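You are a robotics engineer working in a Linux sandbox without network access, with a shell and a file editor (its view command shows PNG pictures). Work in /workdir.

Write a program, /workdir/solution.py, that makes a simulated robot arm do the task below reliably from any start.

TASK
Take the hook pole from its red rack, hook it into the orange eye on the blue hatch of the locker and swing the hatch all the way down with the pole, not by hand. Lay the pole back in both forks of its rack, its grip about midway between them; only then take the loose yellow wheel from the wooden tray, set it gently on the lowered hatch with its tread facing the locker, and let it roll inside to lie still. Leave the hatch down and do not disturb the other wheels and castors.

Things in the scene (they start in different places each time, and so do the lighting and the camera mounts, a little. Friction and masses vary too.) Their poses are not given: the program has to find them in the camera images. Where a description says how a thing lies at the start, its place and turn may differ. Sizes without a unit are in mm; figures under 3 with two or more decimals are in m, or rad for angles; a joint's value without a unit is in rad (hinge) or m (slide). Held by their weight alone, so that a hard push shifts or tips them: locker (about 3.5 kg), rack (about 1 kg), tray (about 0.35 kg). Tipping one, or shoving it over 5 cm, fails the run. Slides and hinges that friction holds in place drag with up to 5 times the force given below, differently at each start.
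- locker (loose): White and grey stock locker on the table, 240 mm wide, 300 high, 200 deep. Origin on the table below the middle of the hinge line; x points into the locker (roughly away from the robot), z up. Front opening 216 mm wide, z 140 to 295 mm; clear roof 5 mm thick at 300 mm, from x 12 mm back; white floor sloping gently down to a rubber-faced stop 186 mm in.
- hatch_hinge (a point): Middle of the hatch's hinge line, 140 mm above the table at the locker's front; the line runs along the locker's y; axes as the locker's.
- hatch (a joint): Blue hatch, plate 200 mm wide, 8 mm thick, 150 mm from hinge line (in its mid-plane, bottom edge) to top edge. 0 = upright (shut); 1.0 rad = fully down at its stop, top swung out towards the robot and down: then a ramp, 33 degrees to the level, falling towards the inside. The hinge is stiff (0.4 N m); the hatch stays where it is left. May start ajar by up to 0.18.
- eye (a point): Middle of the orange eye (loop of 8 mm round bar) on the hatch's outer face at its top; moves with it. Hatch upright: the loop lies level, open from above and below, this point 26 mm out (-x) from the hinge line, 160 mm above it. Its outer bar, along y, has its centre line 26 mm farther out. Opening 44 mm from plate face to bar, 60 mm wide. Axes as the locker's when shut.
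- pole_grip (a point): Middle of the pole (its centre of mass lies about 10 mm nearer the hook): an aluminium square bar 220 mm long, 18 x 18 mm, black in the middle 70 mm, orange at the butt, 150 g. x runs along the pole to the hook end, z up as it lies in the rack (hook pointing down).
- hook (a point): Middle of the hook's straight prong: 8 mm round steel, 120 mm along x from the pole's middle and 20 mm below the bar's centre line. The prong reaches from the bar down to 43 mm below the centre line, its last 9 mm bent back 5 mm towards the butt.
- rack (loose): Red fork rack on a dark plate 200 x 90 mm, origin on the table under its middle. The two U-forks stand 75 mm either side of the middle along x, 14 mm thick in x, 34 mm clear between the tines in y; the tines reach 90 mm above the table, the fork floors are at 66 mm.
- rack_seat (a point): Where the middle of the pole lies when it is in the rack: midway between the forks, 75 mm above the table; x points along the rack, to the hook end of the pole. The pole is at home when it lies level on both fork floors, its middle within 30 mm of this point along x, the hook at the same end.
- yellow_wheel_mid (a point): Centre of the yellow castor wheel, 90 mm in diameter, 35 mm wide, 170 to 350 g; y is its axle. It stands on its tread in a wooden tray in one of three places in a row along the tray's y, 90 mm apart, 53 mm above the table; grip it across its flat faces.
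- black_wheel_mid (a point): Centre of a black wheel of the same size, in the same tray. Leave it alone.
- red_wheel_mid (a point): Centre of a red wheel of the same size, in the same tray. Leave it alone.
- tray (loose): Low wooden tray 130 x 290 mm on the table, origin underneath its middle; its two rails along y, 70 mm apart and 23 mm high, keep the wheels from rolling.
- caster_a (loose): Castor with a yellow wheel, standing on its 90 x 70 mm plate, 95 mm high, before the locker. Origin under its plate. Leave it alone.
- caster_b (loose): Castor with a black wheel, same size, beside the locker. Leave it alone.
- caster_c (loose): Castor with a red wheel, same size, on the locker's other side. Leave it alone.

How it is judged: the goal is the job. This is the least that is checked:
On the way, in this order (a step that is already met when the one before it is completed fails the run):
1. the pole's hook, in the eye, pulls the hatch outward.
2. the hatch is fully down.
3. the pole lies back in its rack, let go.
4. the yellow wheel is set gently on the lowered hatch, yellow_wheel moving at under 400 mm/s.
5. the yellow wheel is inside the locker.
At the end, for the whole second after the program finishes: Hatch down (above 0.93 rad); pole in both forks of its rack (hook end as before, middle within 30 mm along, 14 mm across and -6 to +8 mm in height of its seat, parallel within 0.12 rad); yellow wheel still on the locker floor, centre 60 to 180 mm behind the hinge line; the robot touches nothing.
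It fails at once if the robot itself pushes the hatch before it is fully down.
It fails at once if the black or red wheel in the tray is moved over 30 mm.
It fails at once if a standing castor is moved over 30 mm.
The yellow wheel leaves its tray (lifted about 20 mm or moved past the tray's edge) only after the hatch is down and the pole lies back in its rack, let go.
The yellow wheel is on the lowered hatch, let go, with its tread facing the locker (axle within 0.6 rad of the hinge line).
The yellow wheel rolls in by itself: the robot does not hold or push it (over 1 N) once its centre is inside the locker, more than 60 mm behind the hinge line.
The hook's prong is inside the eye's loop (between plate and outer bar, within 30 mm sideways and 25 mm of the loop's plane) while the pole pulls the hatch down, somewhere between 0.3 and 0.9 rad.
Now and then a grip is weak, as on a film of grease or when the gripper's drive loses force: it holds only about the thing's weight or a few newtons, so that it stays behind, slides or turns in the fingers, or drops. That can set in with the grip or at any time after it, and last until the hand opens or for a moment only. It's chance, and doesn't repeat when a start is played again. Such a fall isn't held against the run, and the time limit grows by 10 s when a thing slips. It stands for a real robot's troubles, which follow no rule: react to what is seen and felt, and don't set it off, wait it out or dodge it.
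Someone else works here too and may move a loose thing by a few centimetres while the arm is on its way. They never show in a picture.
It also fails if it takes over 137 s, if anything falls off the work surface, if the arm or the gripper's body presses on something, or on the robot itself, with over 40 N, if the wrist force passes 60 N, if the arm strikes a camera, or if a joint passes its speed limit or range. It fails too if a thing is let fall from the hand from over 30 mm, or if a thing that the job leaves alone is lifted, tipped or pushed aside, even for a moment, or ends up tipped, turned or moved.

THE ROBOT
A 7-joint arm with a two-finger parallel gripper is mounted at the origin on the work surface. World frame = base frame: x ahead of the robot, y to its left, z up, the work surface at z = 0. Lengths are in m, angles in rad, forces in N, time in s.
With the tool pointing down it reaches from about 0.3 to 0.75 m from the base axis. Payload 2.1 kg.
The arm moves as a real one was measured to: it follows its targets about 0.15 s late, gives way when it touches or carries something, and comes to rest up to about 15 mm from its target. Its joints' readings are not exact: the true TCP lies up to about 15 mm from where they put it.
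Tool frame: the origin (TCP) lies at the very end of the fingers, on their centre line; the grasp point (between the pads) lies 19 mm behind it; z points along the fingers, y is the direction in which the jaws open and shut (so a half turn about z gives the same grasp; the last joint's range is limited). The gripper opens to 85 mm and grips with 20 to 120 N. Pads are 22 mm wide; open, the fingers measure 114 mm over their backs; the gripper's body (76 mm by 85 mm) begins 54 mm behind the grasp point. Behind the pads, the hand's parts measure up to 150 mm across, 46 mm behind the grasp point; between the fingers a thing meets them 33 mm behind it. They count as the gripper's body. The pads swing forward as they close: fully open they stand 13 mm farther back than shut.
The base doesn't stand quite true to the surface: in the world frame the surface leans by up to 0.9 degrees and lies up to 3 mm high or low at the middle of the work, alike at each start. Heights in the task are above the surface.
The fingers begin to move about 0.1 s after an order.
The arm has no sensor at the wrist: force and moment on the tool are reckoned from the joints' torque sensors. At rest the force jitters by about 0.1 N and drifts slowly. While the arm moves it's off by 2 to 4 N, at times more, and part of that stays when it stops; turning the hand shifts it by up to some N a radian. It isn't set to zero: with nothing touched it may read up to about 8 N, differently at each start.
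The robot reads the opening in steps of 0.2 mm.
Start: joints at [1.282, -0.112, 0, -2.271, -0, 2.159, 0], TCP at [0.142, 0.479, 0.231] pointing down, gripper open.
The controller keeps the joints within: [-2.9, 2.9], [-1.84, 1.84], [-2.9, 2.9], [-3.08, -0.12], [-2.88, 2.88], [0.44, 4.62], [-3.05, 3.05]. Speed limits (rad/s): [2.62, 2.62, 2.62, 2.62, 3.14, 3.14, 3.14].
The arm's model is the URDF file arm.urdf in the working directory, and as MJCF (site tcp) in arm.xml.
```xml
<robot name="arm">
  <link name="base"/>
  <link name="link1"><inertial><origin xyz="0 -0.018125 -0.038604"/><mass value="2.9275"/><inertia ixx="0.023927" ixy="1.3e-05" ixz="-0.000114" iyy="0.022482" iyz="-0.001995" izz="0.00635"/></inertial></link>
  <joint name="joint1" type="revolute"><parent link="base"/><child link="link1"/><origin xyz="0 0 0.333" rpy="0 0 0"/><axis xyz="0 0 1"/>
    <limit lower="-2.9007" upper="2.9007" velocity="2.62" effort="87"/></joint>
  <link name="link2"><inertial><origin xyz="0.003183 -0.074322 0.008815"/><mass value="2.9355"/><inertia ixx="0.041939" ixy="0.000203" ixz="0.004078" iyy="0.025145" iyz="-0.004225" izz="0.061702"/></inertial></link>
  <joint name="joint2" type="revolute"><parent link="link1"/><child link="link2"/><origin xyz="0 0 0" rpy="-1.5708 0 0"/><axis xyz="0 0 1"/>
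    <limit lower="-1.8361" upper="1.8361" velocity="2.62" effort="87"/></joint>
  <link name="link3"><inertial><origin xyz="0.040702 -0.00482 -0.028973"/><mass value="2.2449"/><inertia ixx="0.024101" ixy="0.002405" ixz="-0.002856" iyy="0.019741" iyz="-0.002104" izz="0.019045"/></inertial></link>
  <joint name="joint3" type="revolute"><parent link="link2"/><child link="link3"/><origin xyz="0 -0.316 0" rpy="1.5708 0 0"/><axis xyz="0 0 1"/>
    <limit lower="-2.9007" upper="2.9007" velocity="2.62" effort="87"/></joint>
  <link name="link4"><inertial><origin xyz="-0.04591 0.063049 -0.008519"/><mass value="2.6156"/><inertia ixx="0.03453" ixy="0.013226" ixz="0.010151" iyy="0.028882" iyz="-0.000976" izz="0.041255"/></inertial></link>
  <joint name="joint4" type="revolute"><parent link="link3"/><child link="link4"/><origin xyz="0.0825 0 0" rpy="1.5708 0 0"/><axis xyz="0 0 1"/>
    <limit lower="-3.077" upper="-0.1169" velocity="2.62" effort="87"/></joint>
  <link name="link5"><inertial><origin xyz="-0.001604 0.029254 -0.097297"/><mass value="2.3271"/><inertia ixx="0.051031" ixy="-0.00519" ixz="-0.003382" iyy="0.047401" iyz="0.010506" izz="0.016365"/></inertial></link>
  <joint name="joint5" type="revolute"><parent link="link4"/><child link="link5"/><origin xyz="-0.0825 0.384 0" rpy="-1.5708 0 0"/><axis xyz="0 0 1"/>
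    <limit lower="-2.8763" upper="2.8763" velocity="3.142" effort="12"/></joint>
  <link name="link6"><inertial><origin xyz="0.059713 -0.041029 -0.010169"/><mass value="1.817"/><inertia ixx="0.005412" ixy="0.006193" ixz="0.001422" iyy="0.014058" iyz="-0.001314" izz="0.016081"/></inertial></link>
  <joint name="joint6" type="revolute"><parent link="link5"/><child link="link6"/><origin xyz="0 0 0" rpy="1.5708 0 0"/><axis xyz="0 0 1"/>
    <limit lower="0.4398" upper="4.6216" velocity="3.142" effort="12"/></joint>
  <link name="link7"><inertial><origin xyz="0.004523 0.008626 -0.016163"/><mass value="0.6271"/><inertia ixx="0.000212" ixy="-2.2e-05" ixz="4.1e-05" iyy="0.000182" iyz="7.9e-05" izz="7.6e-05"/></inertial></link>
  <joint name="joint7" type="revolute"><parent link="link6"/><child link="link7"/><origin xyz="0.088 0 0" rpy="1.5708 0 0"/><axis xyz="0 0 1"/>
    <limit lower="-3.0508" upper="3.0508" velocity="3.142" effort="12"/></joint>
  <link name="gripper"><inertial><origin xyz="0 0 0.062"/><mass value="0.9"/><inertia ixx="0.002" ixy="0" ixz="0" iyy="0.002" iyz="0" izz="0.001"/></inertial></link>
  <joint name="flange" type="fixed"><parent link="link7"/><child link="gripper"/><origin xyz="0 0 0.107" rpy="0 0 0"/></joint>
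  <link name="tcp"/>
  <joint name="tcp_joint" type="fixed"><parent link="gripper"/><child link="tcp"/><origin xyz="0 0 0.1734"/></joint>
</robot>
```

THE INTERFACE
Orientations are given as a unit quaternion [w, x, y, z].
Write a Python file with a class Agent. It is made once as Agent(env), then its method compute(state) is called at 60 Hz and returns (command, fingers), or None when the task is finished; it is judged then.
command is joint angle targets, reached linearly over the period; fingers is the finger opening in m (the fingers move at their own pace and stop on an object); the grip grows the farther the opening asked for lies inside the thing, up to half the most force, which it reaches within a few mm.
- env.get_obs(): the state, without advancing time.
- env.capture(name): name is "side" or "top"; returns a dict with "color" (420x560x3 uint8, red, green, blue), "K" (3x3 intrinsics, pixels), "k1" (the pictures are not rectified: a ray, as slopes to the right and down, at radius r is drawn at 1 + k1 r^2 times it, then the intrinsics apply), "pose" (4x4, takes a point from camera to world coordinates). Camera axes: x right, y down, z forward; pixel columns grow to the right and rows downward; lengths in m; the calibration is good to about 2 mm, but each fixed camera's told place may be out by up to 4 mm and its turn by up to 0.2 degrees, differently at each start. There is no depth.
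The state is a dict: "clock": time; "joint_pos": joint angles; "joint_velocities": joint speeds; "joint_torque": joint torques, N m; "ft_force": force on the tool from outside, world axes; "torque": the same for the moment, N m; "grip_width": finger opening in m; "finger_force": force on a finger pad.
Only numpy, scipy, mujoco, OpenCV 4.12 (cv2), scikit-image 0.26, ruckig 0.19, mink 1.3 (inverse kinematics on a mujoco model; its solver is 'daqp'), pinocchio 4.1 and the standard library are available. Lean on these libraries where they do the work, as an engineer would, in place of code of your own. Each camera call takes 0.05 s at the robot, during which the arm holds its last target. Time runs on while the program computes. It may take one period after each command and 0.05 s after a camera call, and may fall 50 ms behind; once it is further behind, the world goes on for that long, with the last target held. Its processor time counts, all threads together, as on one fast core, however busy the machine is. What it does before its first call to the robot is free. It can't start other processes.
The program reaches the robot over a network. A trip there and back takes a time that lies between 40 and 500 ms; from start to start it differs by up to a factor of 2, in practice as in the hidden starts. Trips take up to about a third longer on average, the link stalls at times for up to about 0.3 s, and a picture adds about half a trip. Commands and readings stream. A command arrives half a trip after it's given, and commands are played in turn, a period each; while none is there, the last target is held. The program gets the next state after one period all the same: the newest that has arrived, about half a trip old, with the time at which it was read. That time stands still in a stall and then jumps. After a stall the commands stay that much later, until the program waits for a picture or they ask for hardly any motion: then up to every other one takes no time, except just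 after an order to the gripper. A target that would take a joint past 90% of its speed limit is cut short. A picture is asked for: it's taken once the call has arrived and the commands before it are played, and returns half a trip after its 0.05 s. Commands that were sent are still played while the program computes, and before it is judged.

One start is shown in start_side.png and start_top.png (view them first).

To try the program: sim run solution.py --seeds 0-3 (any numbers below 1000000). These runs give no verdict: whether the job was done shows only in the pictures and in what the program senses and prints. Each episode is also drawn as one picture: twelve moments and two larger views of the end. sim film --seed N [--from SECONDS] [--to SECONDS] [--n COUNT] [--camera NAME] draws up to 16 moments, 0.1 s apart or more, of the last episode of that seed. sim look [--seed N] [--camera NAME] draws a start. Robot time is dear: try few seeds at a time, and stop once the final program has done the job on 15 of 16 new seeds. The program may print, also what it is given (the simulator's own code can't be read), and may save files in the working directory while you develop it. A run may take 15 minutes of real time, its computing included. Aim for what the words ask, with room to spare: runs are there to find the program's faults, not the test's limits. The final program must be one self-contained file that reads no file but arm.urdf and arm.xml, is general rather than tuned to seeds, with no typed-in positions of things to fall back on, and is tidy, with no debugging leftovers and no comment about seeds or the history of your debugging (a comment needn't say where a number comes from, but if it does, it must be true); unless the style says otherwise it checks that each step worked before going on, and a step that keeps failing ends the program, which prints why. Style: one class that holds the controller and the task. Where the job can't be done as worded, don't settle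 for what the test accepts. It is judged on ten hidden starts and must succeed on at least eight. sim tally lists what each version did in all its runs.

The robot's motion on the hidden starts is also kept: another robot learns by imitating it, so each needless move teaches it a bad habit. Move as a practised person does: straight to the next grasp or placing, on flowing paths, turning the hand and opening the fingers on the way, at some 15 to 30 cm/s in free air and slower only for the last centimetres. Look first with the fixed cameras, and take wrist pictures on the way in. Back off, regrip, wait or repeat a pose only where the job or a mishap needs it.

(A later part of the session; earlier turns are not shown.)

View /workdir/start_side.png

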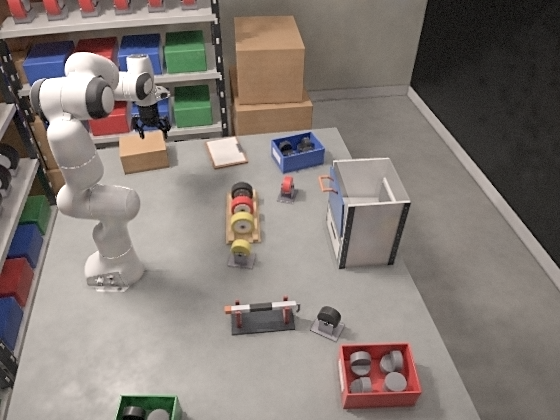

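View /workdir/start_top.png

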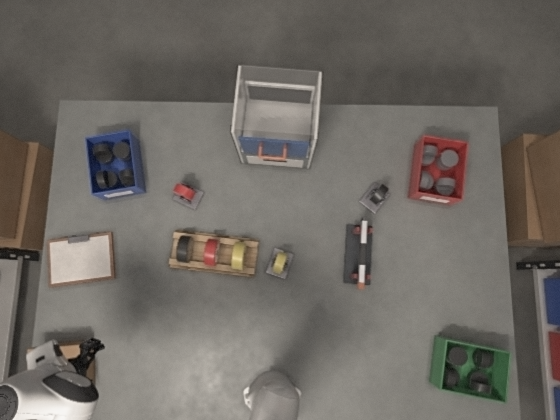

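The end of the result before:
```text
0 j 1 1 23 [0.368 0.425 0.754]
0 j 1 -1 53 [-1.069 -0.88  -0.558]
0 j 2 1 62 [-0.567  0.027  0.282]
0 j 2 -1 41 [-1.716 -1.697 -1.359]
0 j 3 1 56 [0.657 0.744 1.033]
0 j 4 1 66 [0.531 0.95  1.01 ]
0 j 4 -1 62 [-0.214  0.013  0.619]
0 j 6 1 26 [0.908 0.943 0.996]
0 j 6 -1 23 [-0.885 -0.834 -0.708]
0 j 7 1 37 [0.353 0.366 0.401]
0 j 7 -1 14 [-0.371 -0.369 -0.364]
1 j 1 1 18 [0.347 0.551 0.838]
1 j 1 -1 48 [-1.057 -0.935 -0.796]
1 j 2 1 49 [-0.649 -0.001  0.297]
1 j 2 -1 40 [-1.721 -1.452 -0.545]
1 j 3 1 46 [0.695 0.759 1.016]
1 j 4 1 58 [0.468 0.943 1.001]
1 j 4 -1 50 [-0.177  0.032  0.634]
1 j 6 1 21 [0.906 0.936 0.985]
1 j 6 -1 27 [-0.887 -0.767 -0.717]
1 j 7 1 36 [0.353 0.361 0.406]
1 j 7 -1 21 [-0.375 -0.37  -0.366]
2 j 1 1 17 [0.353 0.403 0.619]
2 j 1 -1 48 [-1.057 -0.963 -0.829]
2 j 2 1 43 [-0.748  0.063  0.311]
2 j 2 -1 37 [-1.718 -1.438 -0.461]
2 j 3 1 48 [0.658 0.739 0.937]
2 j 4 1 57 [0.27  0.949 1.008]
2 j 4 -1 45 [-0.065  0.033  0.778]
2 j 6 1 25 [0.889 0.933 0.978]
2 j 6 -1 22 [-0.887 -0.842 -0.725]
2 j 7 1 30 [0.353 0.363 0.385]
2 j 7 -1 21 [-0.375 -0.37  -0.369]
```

```bash
cd /workdir; cat > dev/an4.py <<'E'
import pickle,cv2,numpy as np
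out=[]
for i in (0,6,8,14):
  row=[]
  for c,(x0,y0) in (('top',(120,60)),('side',(150,130))):
    im=pickle.load(open(f'data/d{i}.pkl','rb'))[c]['color'].astype(np.float32)
    g=np.median(im[140:330,180:380].reshape(-1,3),0); print(i,c,g)
    L=np.log(im/g+.08)
    a=L[...,0]-L[...,1]; b=L[...,1]-L[...,2]
    if c=='top':
        H=np.histogram2d(b.ravel(),a.ravel(),bins=240,range=[[-.8,1.2],[-.6,1.4]])[0]
        H=cv2.resize(np.clip(np.log1p(H)*70,0,255).astype(np.uint8),(480,480),interpolation=0)
        for v in np.arange(-.6,1.4,.2): cv2.putText(H,f'{v:.1f}',(int((v+.6)*240),470),0,.35,255); cv2.putText(H,f'{v:.1f}',(0,int((v+.8)*240)),0,.35,255)
        out.append(H)
cv2.imwrite('/tmp/h.png',np.hstack(out))
ims=[]
for i,c,(x0,y0) in ((4,'side',(300,170)),(0,'side',(300,140)),(9,'side',(290,170)),(6,'top',(225,70)),(2,'side',(180,280)),(7,'top',(140,210))):
    im=pickle.load(open(f'data/d{i}.pkl','rb'))[c]['color'][y0:y0+130,x0:x0+130,::-1]
    ims.append(cv2.resize(im,None,fx=5,fy=5,interpolation=cv2.INTER_CUBIC))
cv2.imwrite('/tmp/z.png',np.vstack([np.hstack(ims[:3]),np.hstack(ims[3:])]))
E
python dev/an4.py
```

View /tmp/h.png

View /tmp/z.png

```text
0 top [135. 128. 124.]
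0 side [157. 146. 147.]
6 top [121. 117. 111.]
6 side [84. 79. 75.]
8 top [140. 138. 133.]
8 side [185. 178. 174.]
14 top [124. 118. 111.]
14 side [102.  94.  90.]
```

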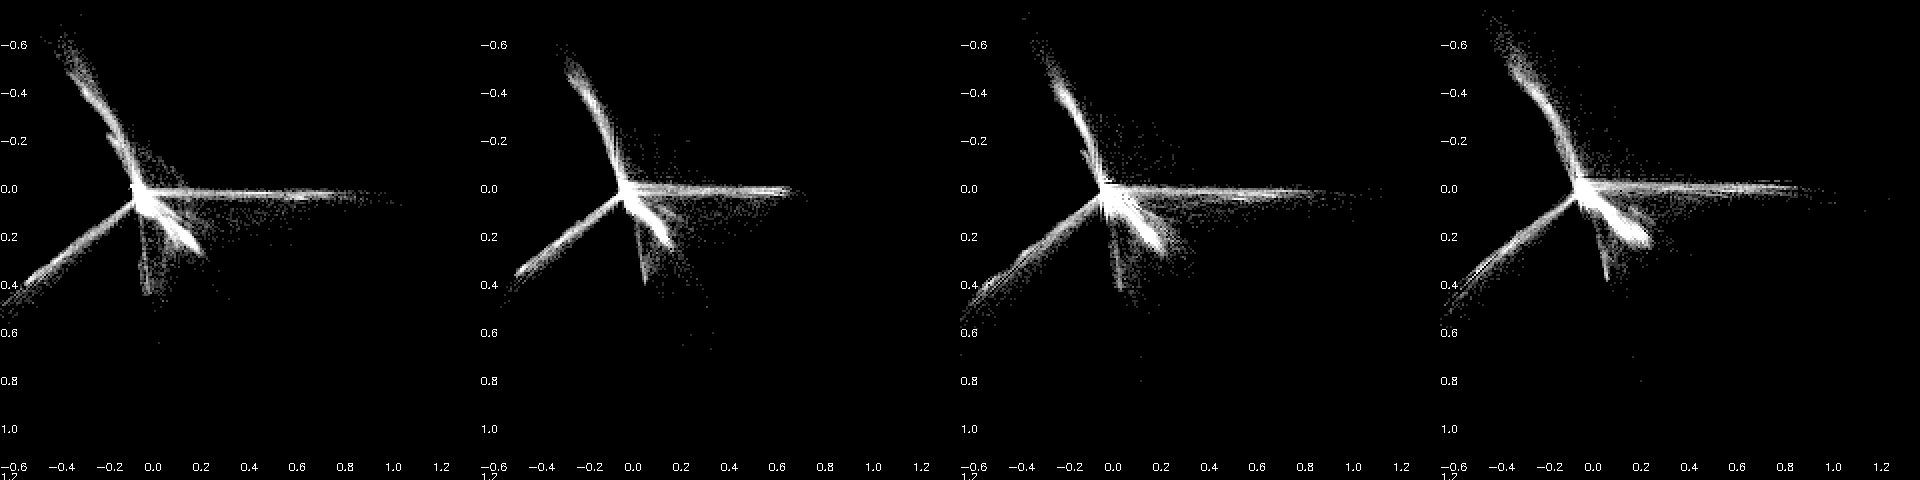

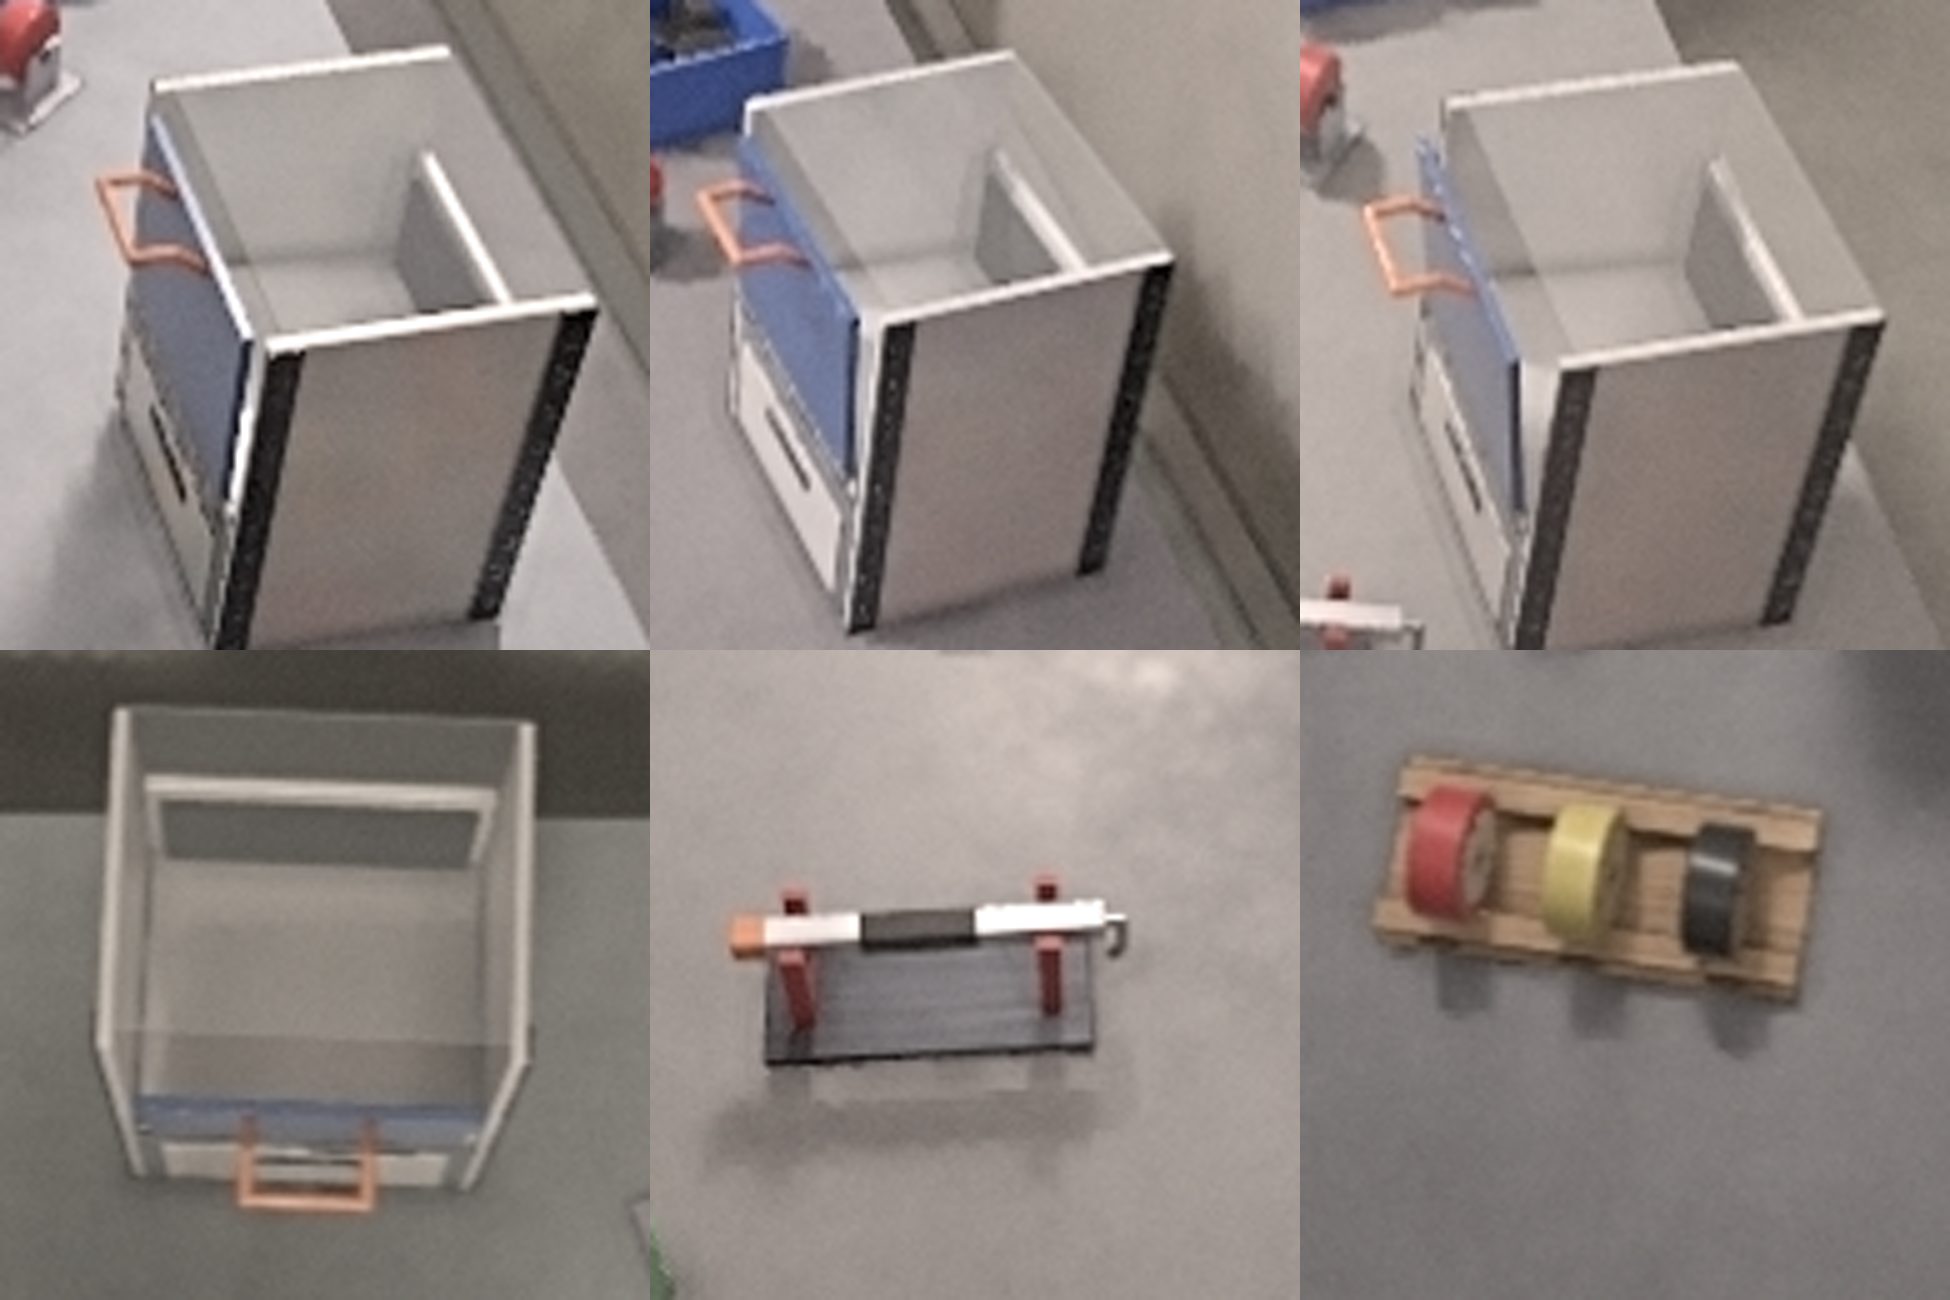

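```bash
cd /workdir; cat > dev/part_head.py <<'E'
"""Open the locker's hatch with the hook pole, rack the pole, and roll the yellow wheel in.

Seeing: the things and the robot's hand are modelled as coloured convex parts. Their outlines are
fitted to both fixed cameras in one Kalman filter, which also estimates the cameras' mounting errors
and the joints' reading errors, so that the hand and the things are known in the same frame.

Moving: smoothed Cartesian paths, followed by inverse kinematics. The arm is a soft spring with joint
friction, so each joint target is led by the stretch that friction, inertia and the load will take up.
"""
import itertools
from collections import Counter, deque, namedtuple

import cv2
import mink
import mujoco
import numpy as np
from scipy.spatial import ConvexHull
from scipy.spatial.transform import Rotation

DT = 1 / 60
CAMERAS = ("top", "side")

# The arm's spring, damper and friction, matched to its logged motion.
JOINT_STIFFNESS = np.diag([40.0, 30, 50, 25, 35, 25, 10])
JOINT_DAMPING = np.diag([4.0, 6, 5, 5, 3, 2, 1])
FLANGE_STIFFNESS = np.diag([400.0] * 3 + [15] * 3)
FLANGE_DAMPING = np.diag([37.0] * 3 + [2] * 3)
FRICTION = np.array([0.80, 0.85, 0.75, 0.52, 0.60, 0.85, 0.36])
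TORQUE_BIAS = np.array([-0.12, -0.70, 0.0, 0.45, 0.0, 0.03, 0.0])
TOOL_LENGTH = 0.1734

# How the work surface lies in the base frame (the same at each start), measured with the cameras.
SURFACE_HEIGHT, SURFACE_LEAN = 0.0, (0.0, 0.0, 0.0)

HINGE_HEIGHT = 0.140
HATCH_STOP = 1.0
EYE_BAR = np.array([-0.052, 0, 0.160])    # the eye's outer bar, in the hatch's frame
EYE_GAP = np.array([-0.024, 0, 0.160])    # where the prong passes through the eye
PRONG = 0.120                             # along the pole
CROOK = np.array([0.112, 0, -0.013])      # where the eye's bar nests between pole and prong
SEAT_HEIGHT = 0.075
WHEEL_RADIUS, WHEEL_WIDTH, WHEEL_HEIGHT = 0.045, 0.035, 0.053
SLOTS = (-0.09, 0.0, 0.09)

# Mix of red, green and blue in which a part of each colour stands out from what lies around it.
CONTRAST = {"red": (1, -1, 0), "orange": (1, 0, -1), "wood": (1, 0, -1), "yellow": (-1, 2, -1),
            "blue": (-1, 0, 1), "dark": (-0.2, -0.25, -0.15), "white": (0.2, 0.25, 0.15)}
# Direction (degrees) and tolerance of each hue in the plane of log(red/green) and log(green/blue).
HUES = {"red": (0, 14), "orange": (24, 16), "wood": (48, 18), "yellow": (86, 20), "blue": (-122, 30)}

FRAMES = CAMERAS + ("locker", "hatch", "rack", "pole", "tray", "wheel", "red wheel", "black wheel")
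STATE = {name: slice(6 * i, 6 * i + 6) for i, name in enumerate(FRAMES)}
STATE["hand"] = slice(6 * len(FRAMES), 6 * len(FRAMES) + 7)
STATE_SIZE = STATE["hand"].stop

Part = namedtuple("Part", "frame colour corners planes")
Picture = namedtuple("Picture", "K k1 rgb contrast")
Outline = namedtuple("Outline", "camera frame colour points normals")


def pose(xyz=(0, 0, 0), turn=(0, 0, 0)):
    T = np.eye(4)
    T[:3, :3] = cv2.Rodrigues(np.array(turn, float))[0]
    T[:3, 3] = xyz
    return T


def apply(T, points):
    return np.asarray(points) @ T[:3, :3].T + T[:3, 3]


def between(A, B):
    """Pose B as seen from pose A."""
    return np.linalg.solve(A, B)


def turn_of(T):
    return Rotation.from_matrix(T[:3, :3]).as_rotvec()


def yaw_of(T):
    return np.arctan2(T[1, 0], T[0, 0])


def shifted(T, xyz):
    return pose(xyz) @ T


def grid(*axes):
    return np.stack(np.meshgrid(*axes, indexing="ij"), -1).reshape(-1, len(axes))


def span(reach, step):
    return np.arange(-round(reach / step), round(reach / step) + 1) * step


def box(x, y, z):
    return np.array(list(itertools.product(x, y, z)), float)


def rod(a, b, radius, sides=8):
    a, b = np.array(a, float), np.array(b, float)
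    across = np.linalg.svd((b - a)[None])[2][1:]
    angles = np.arange(sides) * 2 * np.pi / sides
    ring = radius * np.c_[np.cos(angles), np.sin(angles)] @ across
    return np.r_[a + ring, b + ring]


def part(frame, colour, corners):
    """A convex part; one without a colour only hides what lies behind it."""
    return Part(frame, colour, corners, np.unique(ConvexHull(corners).equations.round(6), axis=0))


def sample(image, pixels):
    flat = np.asarray(pixels, np.float32).reshape(len(pixels), -1, 2)
    return cv2.remap(image, flat, None, cv2.INTER_LINEAR).reshape(pixels.shape[:-1])


def thing_parts():
    parts = [
        part("locker", None, box((0, 0.2), (-0.108, 0.108), (0, 0.13))),
        part("hatch", "blue", box((-0.004, 0.004), (-0.1, 0.1), (0, 0.15))),
        part("hatch", "orange", rod((-0.052, -0.036, 0.16), (-0.052, 0.036, 0.16), 0.004)),
        part("rack", "dark", box((-0.1, 0.1), (-0.045, 0.045), (0, 0.008))),
        part("pole", "orange", box((-0.111, -0.09), (-0.0095, 0.0095), (-0.0095, 0.0095))),
        part("pole", "white", box((-0.09, -0.035), (-0.009, 0.009), (-0.009, 0.009))),
        part("pole", "dark", box((-0.035, 0.035), (-0.0095, 0.0095), (-0.0095, 0.0095))),
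        part("pole", "white", box((0.035, 0.11), (-0.009, 0.009), (-0.009, 0.009))),
        part("pole", "dark", rod((PRONG, 0, -0.004), (PRONG - 0.001, 0, -0.04), 0.004)),
        part("tray", "wood", box((-0.065, 0.065), (-0.145, 0.145), (0, 0.008))),
    ]
    for s in (-1, 1):
        parts += [
            part("locker", None, box((0, 0.2), (s * 0.108, s * 0.12), (0, 0.298))),
            part("locker", "white", box((0, 0.2), (s * 0.108, s * 0.12), (0.298, 0.3))),
            part("locker", "dark", box((0.1 + s * 0.1, 0.1 + s * 0.078), (-0.122, -0.12), (0, 0.298))),
            part("hatch", "orange", rod((-0.052, s * 0.034, 0.16), (-0.026, s * 0.034, 0.16), 0.004)),
            part("hatch", "orange", rod((-0.026, s * 0.034, 0.16), (-0.006, s * 0.034, 0.143), 0.004)),
            part("tray", "wood", box((s * 0.035, s * 0.055), (-0.145, 0.145), (0.008, 0.023))),
            part("rack", "red", box((s * 0.068, s * 0.082), (-0.017, 0.017), (0.008, 0.066))),
        ]
        parts += [part("rack", "red", box((s * 0.068, s * 0.082), (t * 0.017, t * 0.027), (0.008, 0.09)))
                  for t in (-1, 1)]
    tyre = rod((0, -WHEEL_WIDTH / 2, 0), (0, WHEEL_WIDTH / 2, 0), WHEEL_RADIUS, 24)
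    return parts + [part("wheel", "yellow", tyre), part("red wheel", "red", tyre), part("black wheel", "dark", tyre)]


def hand_parts(opening):
    """The gripper and the wrist above it, in the tool frame."""
    flange = -TOOL_LENGTH
    knuckle_y = opening / 2 + 0.0257
    knuckle_z = flange + 0.0717 + np.sqrt(0.0666 ** 2 - (knuckle_y - 0.0132) ** 2)
    parts = [
        part("hand", "dark", rod((0, 0, flange - 0.193), (0, 0, flange - 0.187), 0.040, 24)),
        part("hand", "dark", rod((0, 0, flange), (0, 0, flange + 0.062), 0.0375, 16)),
        part("hand", None, rod((0, 0, flange - 0.18), (0, 0, flange), 0.043, 12)),
        part("hand", None, rod((0.02, 0.02, flange - 0.03), (0.065, 0.065, flange - 0.03), 0.032)),
    ]
    for s in (-1, 1):
        linkage = np.r_[box((-0.0195, 0.0195), (s * 0.008, s * 0.04), (flange + 0.066,)),
                        box((-0.0135, 0.0135), (s * (0.045 + 0.33 * opening),), (flange + 0.1 - 0.45 * opening,)),
                        box((-0.0150, 0.0150), (s * (knuckle_y - 0.012), s * (knuckle_y + 0.005)), (knuckle_z + 0.004,))]
        finger = box((-0.011, 0.011), (s * opening / 2, s * (opening / 2 + 0.008)), (knuckle_z + 0.008, knuckle_z + 0.051))
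        parts += [part("hand", "dark", linkage), part("hand", "dark", finger)]
    return parts


def colour_map(rgb, colour):
    """How much each pixel looks like the colour, from 0 to 1."""
    if colour == "dark":
        return np.clip((0.8 - rgb.mean(2)) * 4, 0, 1)
    log = np.log(rgb + 0.08)
    a, b = log[..., 0] - log[..., 1], log[..., 1] - log[..., 2]
    hue, tolerance = np.radians(HUES[colour]).astype(np.float32)
    return np.clip(np.hypot(a, b) * 6 - 0.5, 0, 1) * np.exp(-((np.arctan2(b, a) - hue) / tolerance) ** 2)


E
cat > dev/part_see.py <<'E'
    # ------------------------------------------------------------------ where things are

    def forward(self, q):
        """Tool pose for true joint angles; also leaves the joints' axes in self.data."""
        self.data.qpos[:] = q
        mujoco.mj_kinematics(self.model, self.data)
        T = np.eye(4)
        T[:3, :3], T[:3, 3] = self.data.site_xmat[0].reshape(3, 3), self.data.site_xpos[0]
        return T

    def world(self, name):
        if name == "world":
            return np.eye(4)
        if name == "hand":
            return self.forward(self.state["joint_pos"] + self.joint_error)
        return self.world(self.parent[name]) @ self.local[name]

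    def lineage(self, name):
        """The frame and those that carry it."""
        return [name] + (self.lineage(self.parent[name]) if name in self.parent else [])

    def put(self, name, parent, T, sigma):
        """Start a frame's estimate afresh; sigma is along and about its own axes."""
        self.parent[name], self.local[name] = parent, T
        self.cov[STATE[name], :] = self.cov[:, STATE[name]] = 0
        self.loosen(name, sigma)

    def attach(self, name, parent, sigma):
        self.put(name, parent, between(self.world(parent), self.world(name)), sigma)

    def loosen(self, name, sigma):
        self.cov[STATE[name], STATE[name]] += np.diag(np.square(sigma))

    def hatch_angle(self):
        return -turn_of(self.local["hatch"])[1]

    def hatch_at(self, angle):
        return self.world("locker") @ pose((0, 0, HINGE_HEIGHT), (0, -angle, 0))

    # ------------------------------------------------------------------ seeing

    def shoot(self, cameras=CAMERAS):
        self.pictures = {}
        for camera in cameras:
            shot = self.env.capture(camera)
            if camera not in self.local:
                self.put(camera, "world", np.array(shot["pose"]), [0.0025] * 3 + [0.002] * 3)
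            rgb = shot["color"].astype(np.float32)
            rgb /= np.median(rgb[140:330:4, 180:380:4].reshape(-1, 3), axis=0)
            contrast = {colour: cv2.transform(rgb, np.array([mix], np.float32)) for colour, mix in CONTRAST.items()}
            self.pictures[camera] = Picture(np.array(shot["K"]), shot["k1"], rgb, contrast)
        self.state = self.env.get_obs()
        self.forward(self.state["joint_pos"] + self.joint_error)
        joints, axes = self.data.xanchor.copy(), self.data.xaxis.copy()
        self.robot_parts = hand_parts(self.state["grip_width"]) + [
            part("world", None, rod(joints[1], joints[3], 0.09)),
            part("world", None, rod(joints[3], joints[5], 0.075)),
            part("world", None, rod(joints[5] - 0.1 * axes[5], joints[5] + 0.055 * axes[5], 0.06))]

    def project(self, camera, points):
        picture, T = self.pictures[camera], self.local[camera]
        p = (points - T[:3, 3]) @ T[:3, :3]
        slopes = p[..., :2] / p[..., 2:]
        slopes *= 1 + picture.k1 * (slopes[..., :1] ** 2 + slopes[..., 1:] ** 2)
        return slopes * np.diag(picture.K)[:2] + picture.K[:2, 2]

    def rays(self, camera, pixels):
        picture = self.pictures[camera]
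        slopes = cv2.undistortPoints(pixels.reshape(-1, 1, 2).astype(float), picture.K, np.array([picture.k1, 0, 0, 0]))
        return np.c_[slopes[:, 0], np.ones(len(slopes))] @ self.local[camera][:3, :3].T

    def first_hits(self, camera, pixels, parts, poses):
        """For each pixel, the index of the nearest part in it (or -1) and that part's depth."""
        rays, eye = self.rays(camera, pixels), self.local[camera][:3, 3]
        index, depth = np.full(len(rays), -1), np.full(len(rays), np.inf)
        for i, p in enumerate(parts):
            T = poses[p.frame]
            corners = self.project(camera, apply(T, p.corners))
            near = np.flatnonzero(np.all((pixels > corners.min(0)) & (pixels < corners.max(0)), axis=1))
            if len(near):
                normals = p.planes[:, :3] @ T[:3, :3].T
                rate = rays[near] @ normals.T + 1e-12
                t = -(normals @ (eye - T[:3, 3]) + p.planes[:, 3]) / rate
                enter, leave = np.where(rate < 0, t, 0).max(1), np.where(rate > 0, t, np.inf).min(1)
                hit = (enter < leave) & (enter < depth[near])
                index[near[hit]], depth[near[hit]] = i, enter[hit]
        return index, depth

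    def outlines(self, names):
        """Points on the visible outline of each coloured part of the named frames, with outward normals."""
        parts = [p for p in self.thing_parts if p.frame in self.local] + self.robot_parts
        poses = {frame: self.world(frame) for frame in {p.frame for p in parts}}
        colours = np.array([p.colour for p in parts] + [None])
        found = []
        for camera in self.pictures:
            owners, points, normals, pixels = [], [], [], []
            for i, p in enumerate(parts):
                if p.colour and p.frame in names:
                    drawn = self.project(camera, apply(poses[p.frame], p.corners))
                    ring = cv2.convexHull(drawn.astype(np.float32), returnPoints=False).ravel()
                    sides = drawn[np.roll(ring, -1)] - drawn[ring]
                    lengths = np.linalg.norm(sides, axis=1)
                    ends = np.cumsum(lengths)
                    along = np.arange(0.7, ends[-1], np.clip(ends[-1] / 40, 1.5, 3.5))
                    k = np.searchsorted(ends, along)
                    back = ((ends[k] - along) / lengths[k])[:, None]
                    owners.append(np.full(len(k), i))
                    points.append(back * p.corners[ring[k]] + (1 - back) * p.corners[np.roll(ring, -1)[k]])
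                    normals.append(sides[k][:, ::-1] * (1, -1) / lengths[k, None])
                    pixels.append(drawn[ring[k]] + (1 - back) * sides[k])
            owners, points, normals, pixels = map(np.concatenate, (owners, points, normals, pixels))
            hits = self.first_hits(camera, np.r_[pixels - 0.7 * normals, pixels + 2 * normals], parts, poses)
            (inside, outside), (depth_in, depth_out) = (np.split(a, 2) for a in hits)
            seen = (inside == owners) & (colours[outside] != colours[owners]) & (depth_out > depth_in - 0.02)
            seen &= np.all((pixels > 6) & (pixels < np.array(self.pictures[camera].rgb.shape[1::-1]) - 7), axis=1)
            for i in np.unique(owners[seen]):
                mine = seen & (owners == i)
                found.append(Outline(camera, parts[i].frame, parts[i].colour, points[mine], normals[mine]))
        return found

    def edge_offsets(self, outline, pixels, reach):
        """How far along its normal each outline point is from its edge in the picture, and how clear that is."""
        steps = span(reach + 0.5, 0.5)
        image = self.pictures[outline.camera].contrast[outline.colour]
        profile = sample(image, pixels[:, None] + span(reach + 1.5, 0.5)[:, None] * outline.normals[:, None])
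        drop = profile[:, :-4] - profile[:, 4:]
        is_peak = (drop[:, 1:-1] >= drop[:, :-2]) & (drop[:, 1:-1] > drop[:, 2:])
        merit = is_peak * drop[:, 1:-1] * np.exp(-(steps[1:-1] / reach) ** 2)
        best, rows = merit.argmax(1) + 1, np.arange(len(pixels))
        before, peak, after = drop[rows, best - 1], drop[rows, best], drop[rows, best + 1]
        offsets = steps[best] + 0.25 * np.clip((after - before) / np.maximum(2 * peak - before - after, 1e-6), -1, 1)
        return offsets, np.clip((peak - 0.04) / 0.12, 0, 1) * (merit.max(1) > 0)

    def edge_jacobian(self, outline, points, poses):
        """How the state moves outline points along their normals, in pixels."""
        T = poses[outline.camera]
        p = (points - T[:3, 3]) @ T[:3, :3]
        gradient = np.c_[outline.normals, -(outline.normals * p[:, :2]).sum(1) / p[:, 2]]
        gradient = gradient * (self.pictures[outline.camera].K[0, 0] / p[:, 2:]) @ T[:3, :3].T
        moment = np.cross(points, gradient)
        J = np.zeros((len(points), STATE_SIZE))
        for name in self.lineage(outline.frame) + [outline.camera]:
            if name == "hand":
                J[:, STATE[name]] = moment @ self.data.xaxis.T + gradient @ np.cross(self.data.xanchor, self.data.xaxis).T
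            elif name in STATE:
                R, origin = poses[name][:3, :3], poses[name][:3, 3]
                J[:, STATE[name]] = np.c_[gradient @ R, moment @ R + gradient @ np.cross(origin, R.T).T]
        J[:, STATE[outline.camera]] *= -1
        return J

    def fit(self, names):
        """Iterated Kalman update from the outlines; returns the share of each frame's outline that was found."""
        moved = np.zeros(STATE_SIZE)
        for reaches in ((4, 3), (2.5, 2, 2)):
            groups = {}
            for o in self.outlines(names):
                groups.setdefault(o[:3], []).append(o)
            outlines = [Outline(*key, np.concatenate([o.points for o in group]), np.concatenate([o.normals for o in group]))
                        for key, group in groups.items()]
            for reach in reaches:
                poses = {name: self.world(name) for name in (*self.local, "hand")}
                info, pull = np.zeros_like(self.cov), np.zeros(STATE_SIZE)
                found, total = Counter(), Counter()
                for o in outlines:
                    points = apply(poses[o.frame], o.points)
                    offsets, clear = self.edge_offsets(o, self.project(o.camera, points), reach)
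                    J = self.edge_jacobian(o, points, poses)
                    weight = clear / (1 + (2.5 * offsets / reach) ** 2) / (0.5 + len(points) / 60)
                    info += J.T @ (weight[:, None] * J)
                    pull += J.T @ (weight * offsets)
                    found[o.frame] += np.sum((clear > 0.3) & (np.abs(offsets) < 1.2))
                    total[o.frame] += len(points)
                cov = np.linalg.solve(np.eye(STATE_SIZE) + self.cov @ info, self.cov)
                step = cov @ (pull + info @ moved) - moved
                moved += step
                self.joint_error += step[STATE["hand"]]
                for name in self.local.keys() & STATE.keys():
                    self.local[name] = self.local[name] @ pose(*step[STATE[name]].reshape(2, 3))
        self.cov = (cov + cov.T) / 2
        return {name: found[name] / max(total[name], 10) for name in names}

    def search(self, name, moves):
        """Of the given moves of a frame (rows of shift and turn), make the one that best matches the pictures."""
        carried = [frame for frame in (*self.local, "hand") if name in self.lineage(frame)]
        T = self.world(name)
        turns = Rotation.from_rotvec(moves[:, 3:]).as_matrix()
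        score = np.zeros(len(moves))
        outlines = self.outlines(carried)
        for (camera, colour), group in itertools.groupby(sorted(outlines, key=lambda o: (o.camera, o.colour)),
                                                         key=lambda o: (o.camera, o.colour)):
            group = list(group)
            points = np.concatenate([apply(between(T, self.world(o.frame)), o.points) for o in group])
            normals = np.concatenate([o.normals for o in group])
            stride = 1 + len(points) // 30
            points, normals = points[::stride], normals[::stride]
            pixels = self.project(camera, apply(T, points @ turns.transpose(0, 2, 1) + moves[:, None, :3]))
            image = cv2.GaussianBlur(self.pictures[camera].contrast[colour], (0, 0), 0.8)
            drop = sample(image, pixels - 1.5 * normals) - sample(image, pixels + 1.5 * normals)
            score += np.sqrt(stride) * np.tanh(drop / 0.2).sum(1)
        move = moves[score.argmax()]
        self.local[name] = self.local[name] @ pose(move[:3], move[3:])
        return move

    def spot(self, marks, yaws):
        """Search the whole top picture for an upright thing by its marks, (colour, point, weight) each.

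        Every pixel with the first mark's colour is tried. Returns the best pose on the surface and its score."""
        maps = {colour: colour_map(self.pictures["top"].rgb, colour) for colour in {mark[0] for mark in marks}}
        key, anchor, _ = marks[0]
        rows, columns = np.nonzero(maps[key][::2, ::2] > 0.4)
        if not len(rows):
            return np.eye(4), 0.0
        pixels = 2.0 * np.c_[columns, rows][::1 + len(rows) // 1500]
        surface = self.local["surface"]
        eye, rays = between(surface, self.local["top"])[:3, 3], self.rays("top", pixels) @ surface[:3, :3]
        anchors = eye + rays * (anchor[2] - eye[2]) / rays[:, 2:]
        turns = Rotation.from_rotvec(np.outer(yaws, (0, 0, 1)))
        score = 0
        for colour, point, weight in marks:
            points = anchors[:, None] + turns.apply(np.subtract(point, anchor))
            score = score + weight * sample(maps[colour], self.project("top", apply(surface, points)))
        i, k = np.unravel_index(score.argmax(), score.shape)
        best = pose(anchors[i] - turns[k].apply(anchor), (0, 0, yaws[k]))
        return best, score[i, k] / sum(max(mark[2], 0) for mark in marks)

    def follow(self, name):
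        """Catch up with a thing that may have been slid over the surface since the last look."""
        move = self.search(name, grid(span(0.056, 0.007), span(0.056, 0.007), [0], [0], [0], span(0.24, 0.08)))
        if move.any():
            move = move + self.search(name, grid(span(0.006, 0.003), span(0.006, 0.003), [0], [0], [0], span(0.06, 0.02)))
        self.loosen(name, np.abs(move) + (0.003, 0.003, 0, 0, 0, 0.015))

    def survey(self):
        """Find everything in the first pair of pictures."""
        self.shoot()
        circle, upright = np.arange(-np.pi, np.pi, 0.07), (0.01, 0.01, 0, 0, 0, 0.05)

        ajar = pose((0, 0, HINGE_HEIGHT), (0, -0.09, 0))
        marks = [("orange", apply(ajar, (x, y, 0.16)), 1) for x, y in
                 [(-0.052, 0), (-0.052, -0.02), (-0.052, 0.02), (-0.035, -0.034), (-0.035, 0.034)]]
        marks += [("blue", apply(ajar, (0, y, 0.135)), 1) for y in (-0.09, -0.06, 0, 0.06, 0.09)]
        self.put("locker", "surface", self.spot(marks, span(1.0, 0.05))[0], upright)
        self.put("hatch", "locker", ajar, (0, 0, 0, 0, 0.1, 0))

        marks = [("orange", (-0.1, 0, 0.084), 3)]
        marks += [("red", (x, y, 0.085), 1) for x in (-0.075, 0.075) for y in (-0.022, 0.022)]
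        marks += [("dark", (x, 0, 0.084), 1) for x in (-0.02, 0, 0.02)]
        marks += [(colour, (x, 0, 0.084), -1) for x in (-0.055, 0.055, 0.09) for colour in ("dark", "red", "wood")]
        self.put("rack", "surface", self.spot(marks, circle)[0], upright)
        self.put("pole", "rack", pose((0, 0, SEAT_HEIGHT)), (0.01, 0.005, 0, 0, 0, 0.03))

        trays = []
        for slot in SLOTS[1:]:
            marks = [("yellow", (x, slot, 0.095), 2) for x in (0, -0.02, 0.02)]
            marks += [("wood", (x, y, 0.02), 1) for x in (-0.05, 0.05) for y in (-0.135, -0.045, 0.045, 0.135)]
            trays.append((*self.spot(marks, circle), slot))
        tray, _, slot = max(trays, key=lambda candidate: candidate[1])
        self.put("tray", "surface", tray, upright)
        tops = {y: self.project("top", apply(self.world("tray"), [(0, y, 0.095)])) for y in SLOTS if y != slot}
        black, red = sorted(tops, key=lambda y: sample(self.pictures["top"].contrast["red"], tops[y])[0])
        for name, y in (("wheel", slot), ("red wheel", red), ("black wheel", black)):
            self.put(name, "tray", pose((0, y, WHEEL_HEIGHT)), (0.002, 0.005, 0, 0, 0, 0.03))

        self.search("locker", grid(span(0.024, 0.004), span(0.012, 0.004), [0], [0], [0], span(0.12, 0.03)))
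        self.search("hatch", grid([0], [0], [0], [0], span(0.12, 0.02), [0]))
        self.search("rack", grid(span(0.012, 0.004), span(0.012, 0.004), [0], [0], [0], span(0.12, 0.04)))
        self.search("tray", grid(span(0.02, 0.005), span(0.02, 0.005), [0], [0], [0], span(0.16, 0.04)))
        return self.fit(FRAMES[2:])

E
cat > dev/part_init.py <<'E'
class Agent:
    def __init__(self, env):
        self.env = env
        self.model = mujoco.MjModel.from_xml_path("arm.xml")
        self.data = mujoco.MjData(self.model)
        self.thing_parts, self.robot_parts, self.pictures = thing_parts(), [], {}
        self.parent = {"surface": "world"}
        self.local = {"surface": pose((0, 0, SURFACE_HEIGHT), SURFACE_LEAN)}
        self.joint_error = np.zeros(7)
        self.cov = np.zeros((STATE_SIZE, STATE_SIZE))
        self.loosen("hand", [0.008] * 7)

E
cat dev/part_head.py dev/part_init.py dev/part_see.py > solution.py
cat > dev/viz.py <<'E'
import sys; sys.path.insert(0,'/workdir')
import pickle,cv2,numpy as np,time
import solution as S
np.set_printoptions(precision=4,suppress=True,linewidth=170)
class Env:
    def __init__(s,d): s.d=d
    def capture(s,c): return s.d[c]
    def get_obs(s): return s.d['st']
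def draw(A,d,cam,centre,names,half=60,z=5,outl=None):
    u=A.project(cam,np.array([centre]))[0]; x0,y0=u-half
    im=cv2.warpAffine(d[cam]['color'][...,::-1],np.array([[z,0,-z*x0],[0,z,-z*y0]]),(2*half*z,2*half*z),flags=cv2.INTER_CUBIC)
    for o in (outl or A.outlines(names)):
        if o.camera==cam:
            px=A.project(cam,S.apply(A.world(o.frame),o.points)); off,cl=A.edge_offsets(o,px,2)
            for p,f,c in zip(px,off,cl): cv2.circle(im,tuple(((p-[x0,y0])*z).round().astype(int)),1,(0,255,0) if c>.3 and abs(f)<1.2 else (255,0,255),-1)
    return im
E
cat > dev/t1.py <<'E'
from viz import *
rows=[]
for i in range(16):
    d=pickle.load(open(f'data/d{i}.pkl','rb')); A=S.Agent(Env(d)); t=time.process_time(); r=A.survey(); t=time.process_time()-t
    f=lambda n:np.r_[A.local[n][:2,3],S.yaw_of(A.local[n])].round(3)
    print(i,f'{t:.2f}s',np.array(list(r.values())).round(2),f('locker'),round(A.hatch_angle(),2),f('rack'),f('pole'),f('tray'),f('wheel'))
    if str(i) in sys.argv[1:]:
        for cam in S.CAMERAS: rows.append(np.hstack([draw(A,d,cam,S.apply(A.world(n),p),S.FRAMES) for n,p in(('locker',(.07,0,.2)),('pole',(0,0,0)),('tray',(0,0,.03)))]))
cv2.imwrite('/tmp/v.png',np.vstack(rows))
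E
python dev/t1.py 0
```

View /tmp/v.png

```text
0 0.69s [0.81 0.67 0.75 0.84 0.87 0.61 0.69 0.89] [0.727 0.017 0.104] 0.05 [ 0.492 -0.343  0.021] [-0.003 -0.001 -0.006] [ 0.492  0.37  -0.069] [-0.     0.09  -0.006]
1 1.13s [0.81 0.54 0.64 0.83 0.89 0.71 0.54 0.76] [ 0.681  0.049 -0.12 ] 0.13 [0.369 0.368 0.008] [0.004 0.001 0.003] [ 0.42  -0.343 -0.115] [ 0.     0.088 -0.002]
2 0.73s [0.86 0.47 0.88 0.82 0.81 0.42 0.68 0.81] [ 0.696  0.08  -0.099] 0.1 [ 0.36  -0.379 -0.113] [-0.001 -0.    -0.003] [ 0.455  0.357 -2.903] [ 0.     0.091 -0.002]
3 0.86s [0.87 0.8  0.68 0.85 0.96 0.58 0.51 0.96] [ 0.728 -0.04  -0.106] 0.1 [0.502 0.187 0.182] [ 0.008 -0.     0.002] [ 0.453 -0.179 -3.076] [0.001 0.001 0.001]
4 0.59s [0.8  0.54 0.72 0.71 0.88 0.36 0.77 0.76] [ 0.705 -0.131  0.015] 0.01 [0.355 0.362 0.109] [ 0.004  0.001 -0.005] [ 0.386 -0.187 -3.112] [-0.     0.001  0.001]
5 0.69s [0.83 0.71 0.51 0.87 0.78 0.56 0.61 0.8 ] [ 0.729  0.149 -0.06 ] 0.01 [ 0.331  0.379 -0.24 ] [0.006 0.    0.005] [ 0.543 -0.299  0.152] [0.001 0.089 0.004]
6 0.73s [0.84 0.6  0.74 0.9  0.78 0.62 0.72 0.94] [ 0.724 -0.047 -0.03 ] 0.17 [ 0.372 -0.222  0.088] [ 0.005 -0.001 -0.003] [ 0.338  0.337 -2.925] [ 0.    -0.    -0.005]
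7 0.71s [0.89 0.5  0.83 0.91 0.87 0.54 0.65 0.79] [ 0.713  0.019 -0.069] 0.04 [ 0.454 -0.277  0.15 ] [ 0.    -0.002 -0.002] [0.43  0.273 3.037] [-0.    -0.     0.001]
8 0.77s [0.79 0.62 0.89 0.88 0.92 0.68 0.66 0.84] [0.663 0.102 0.063] 0.15 [ 0.435  0.22  -0.199] [ 0.005 -0.001 -0.006] [ 0.446 -0.269 -3.117] [-0.001  0.091  0.003]
9 0.66s [0.78 0.54 0.58 0.85 0.7  0.44 0.65 0.81] [ 0.695 -0.125  0.061] 0.12 [ 0.509 -0.223 -0.239] [ 0.008 -0.    -0.007] [ 0.384  0.359 -3.016] [ 0.     0.091 -0.001]
10 0.69s [0.88 0.75 0.37 0.76 0.79 0.56 0.44 0.93] [ 0.751  0.007 -0.089] 0.08 [ 0.406  0.326 -0.043] [0.006 0.001 0.001] [ 0.395 -0.192 -2.926] [-0.     0.092  0.001]
11 0.88s [0.83 0.76 0.47 0.78 0.9  0.76 0.63 0.81] [ 0.667 -0.102 -0.117] 0.03 [0.383 0.375 0.222] [-0.005  0.001  0.003] [ 0.358 -0.22   3.087] [-0.001  0.001  0.011]
12 0.77s [0.9  0.61 0.59 0.88 0.89 0.46 0.69 0.75] [ 0.637  0.036 -0.066] 0.02 [0.413 0.296 0.199] [0.006 0.    0.001] [ 0.379 -0.264  2.974] [-0.     0.091  0.003]
13 0.79s [0.72 0.49 0.85 0.93 0.81 0.75 0.67 0.75] [ 0.668  0.172 -0.091] 0.06 [ 0.464 -0.275  0.199] [-0.001 -0.001 -0.004] [0.386 0.225 0.001] [0.001 0.09  0.003]
14 0.96s [0.83 0.41 0.78 0.87 0.59 0.56 0.74 0.85] [0.677 0.074 0.078] 0.1 [ 0.387 -0.175 -0.015] [-0.002 -0.001 -0.003] [0.465 0.237 3.134] [0.    0.089 0.003]
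15 0.93s [0.8  0.42 0.89 0.76 0.76 0.65 0.66 0.75] [ 0.639  0.015 -0.114] 0.08 [ 0.399  0.221 -0.026] [-0.008 -0.001 -0.008] [ 0.45  -0.244 -3.031] [-0.001  0.092  0.001]
```

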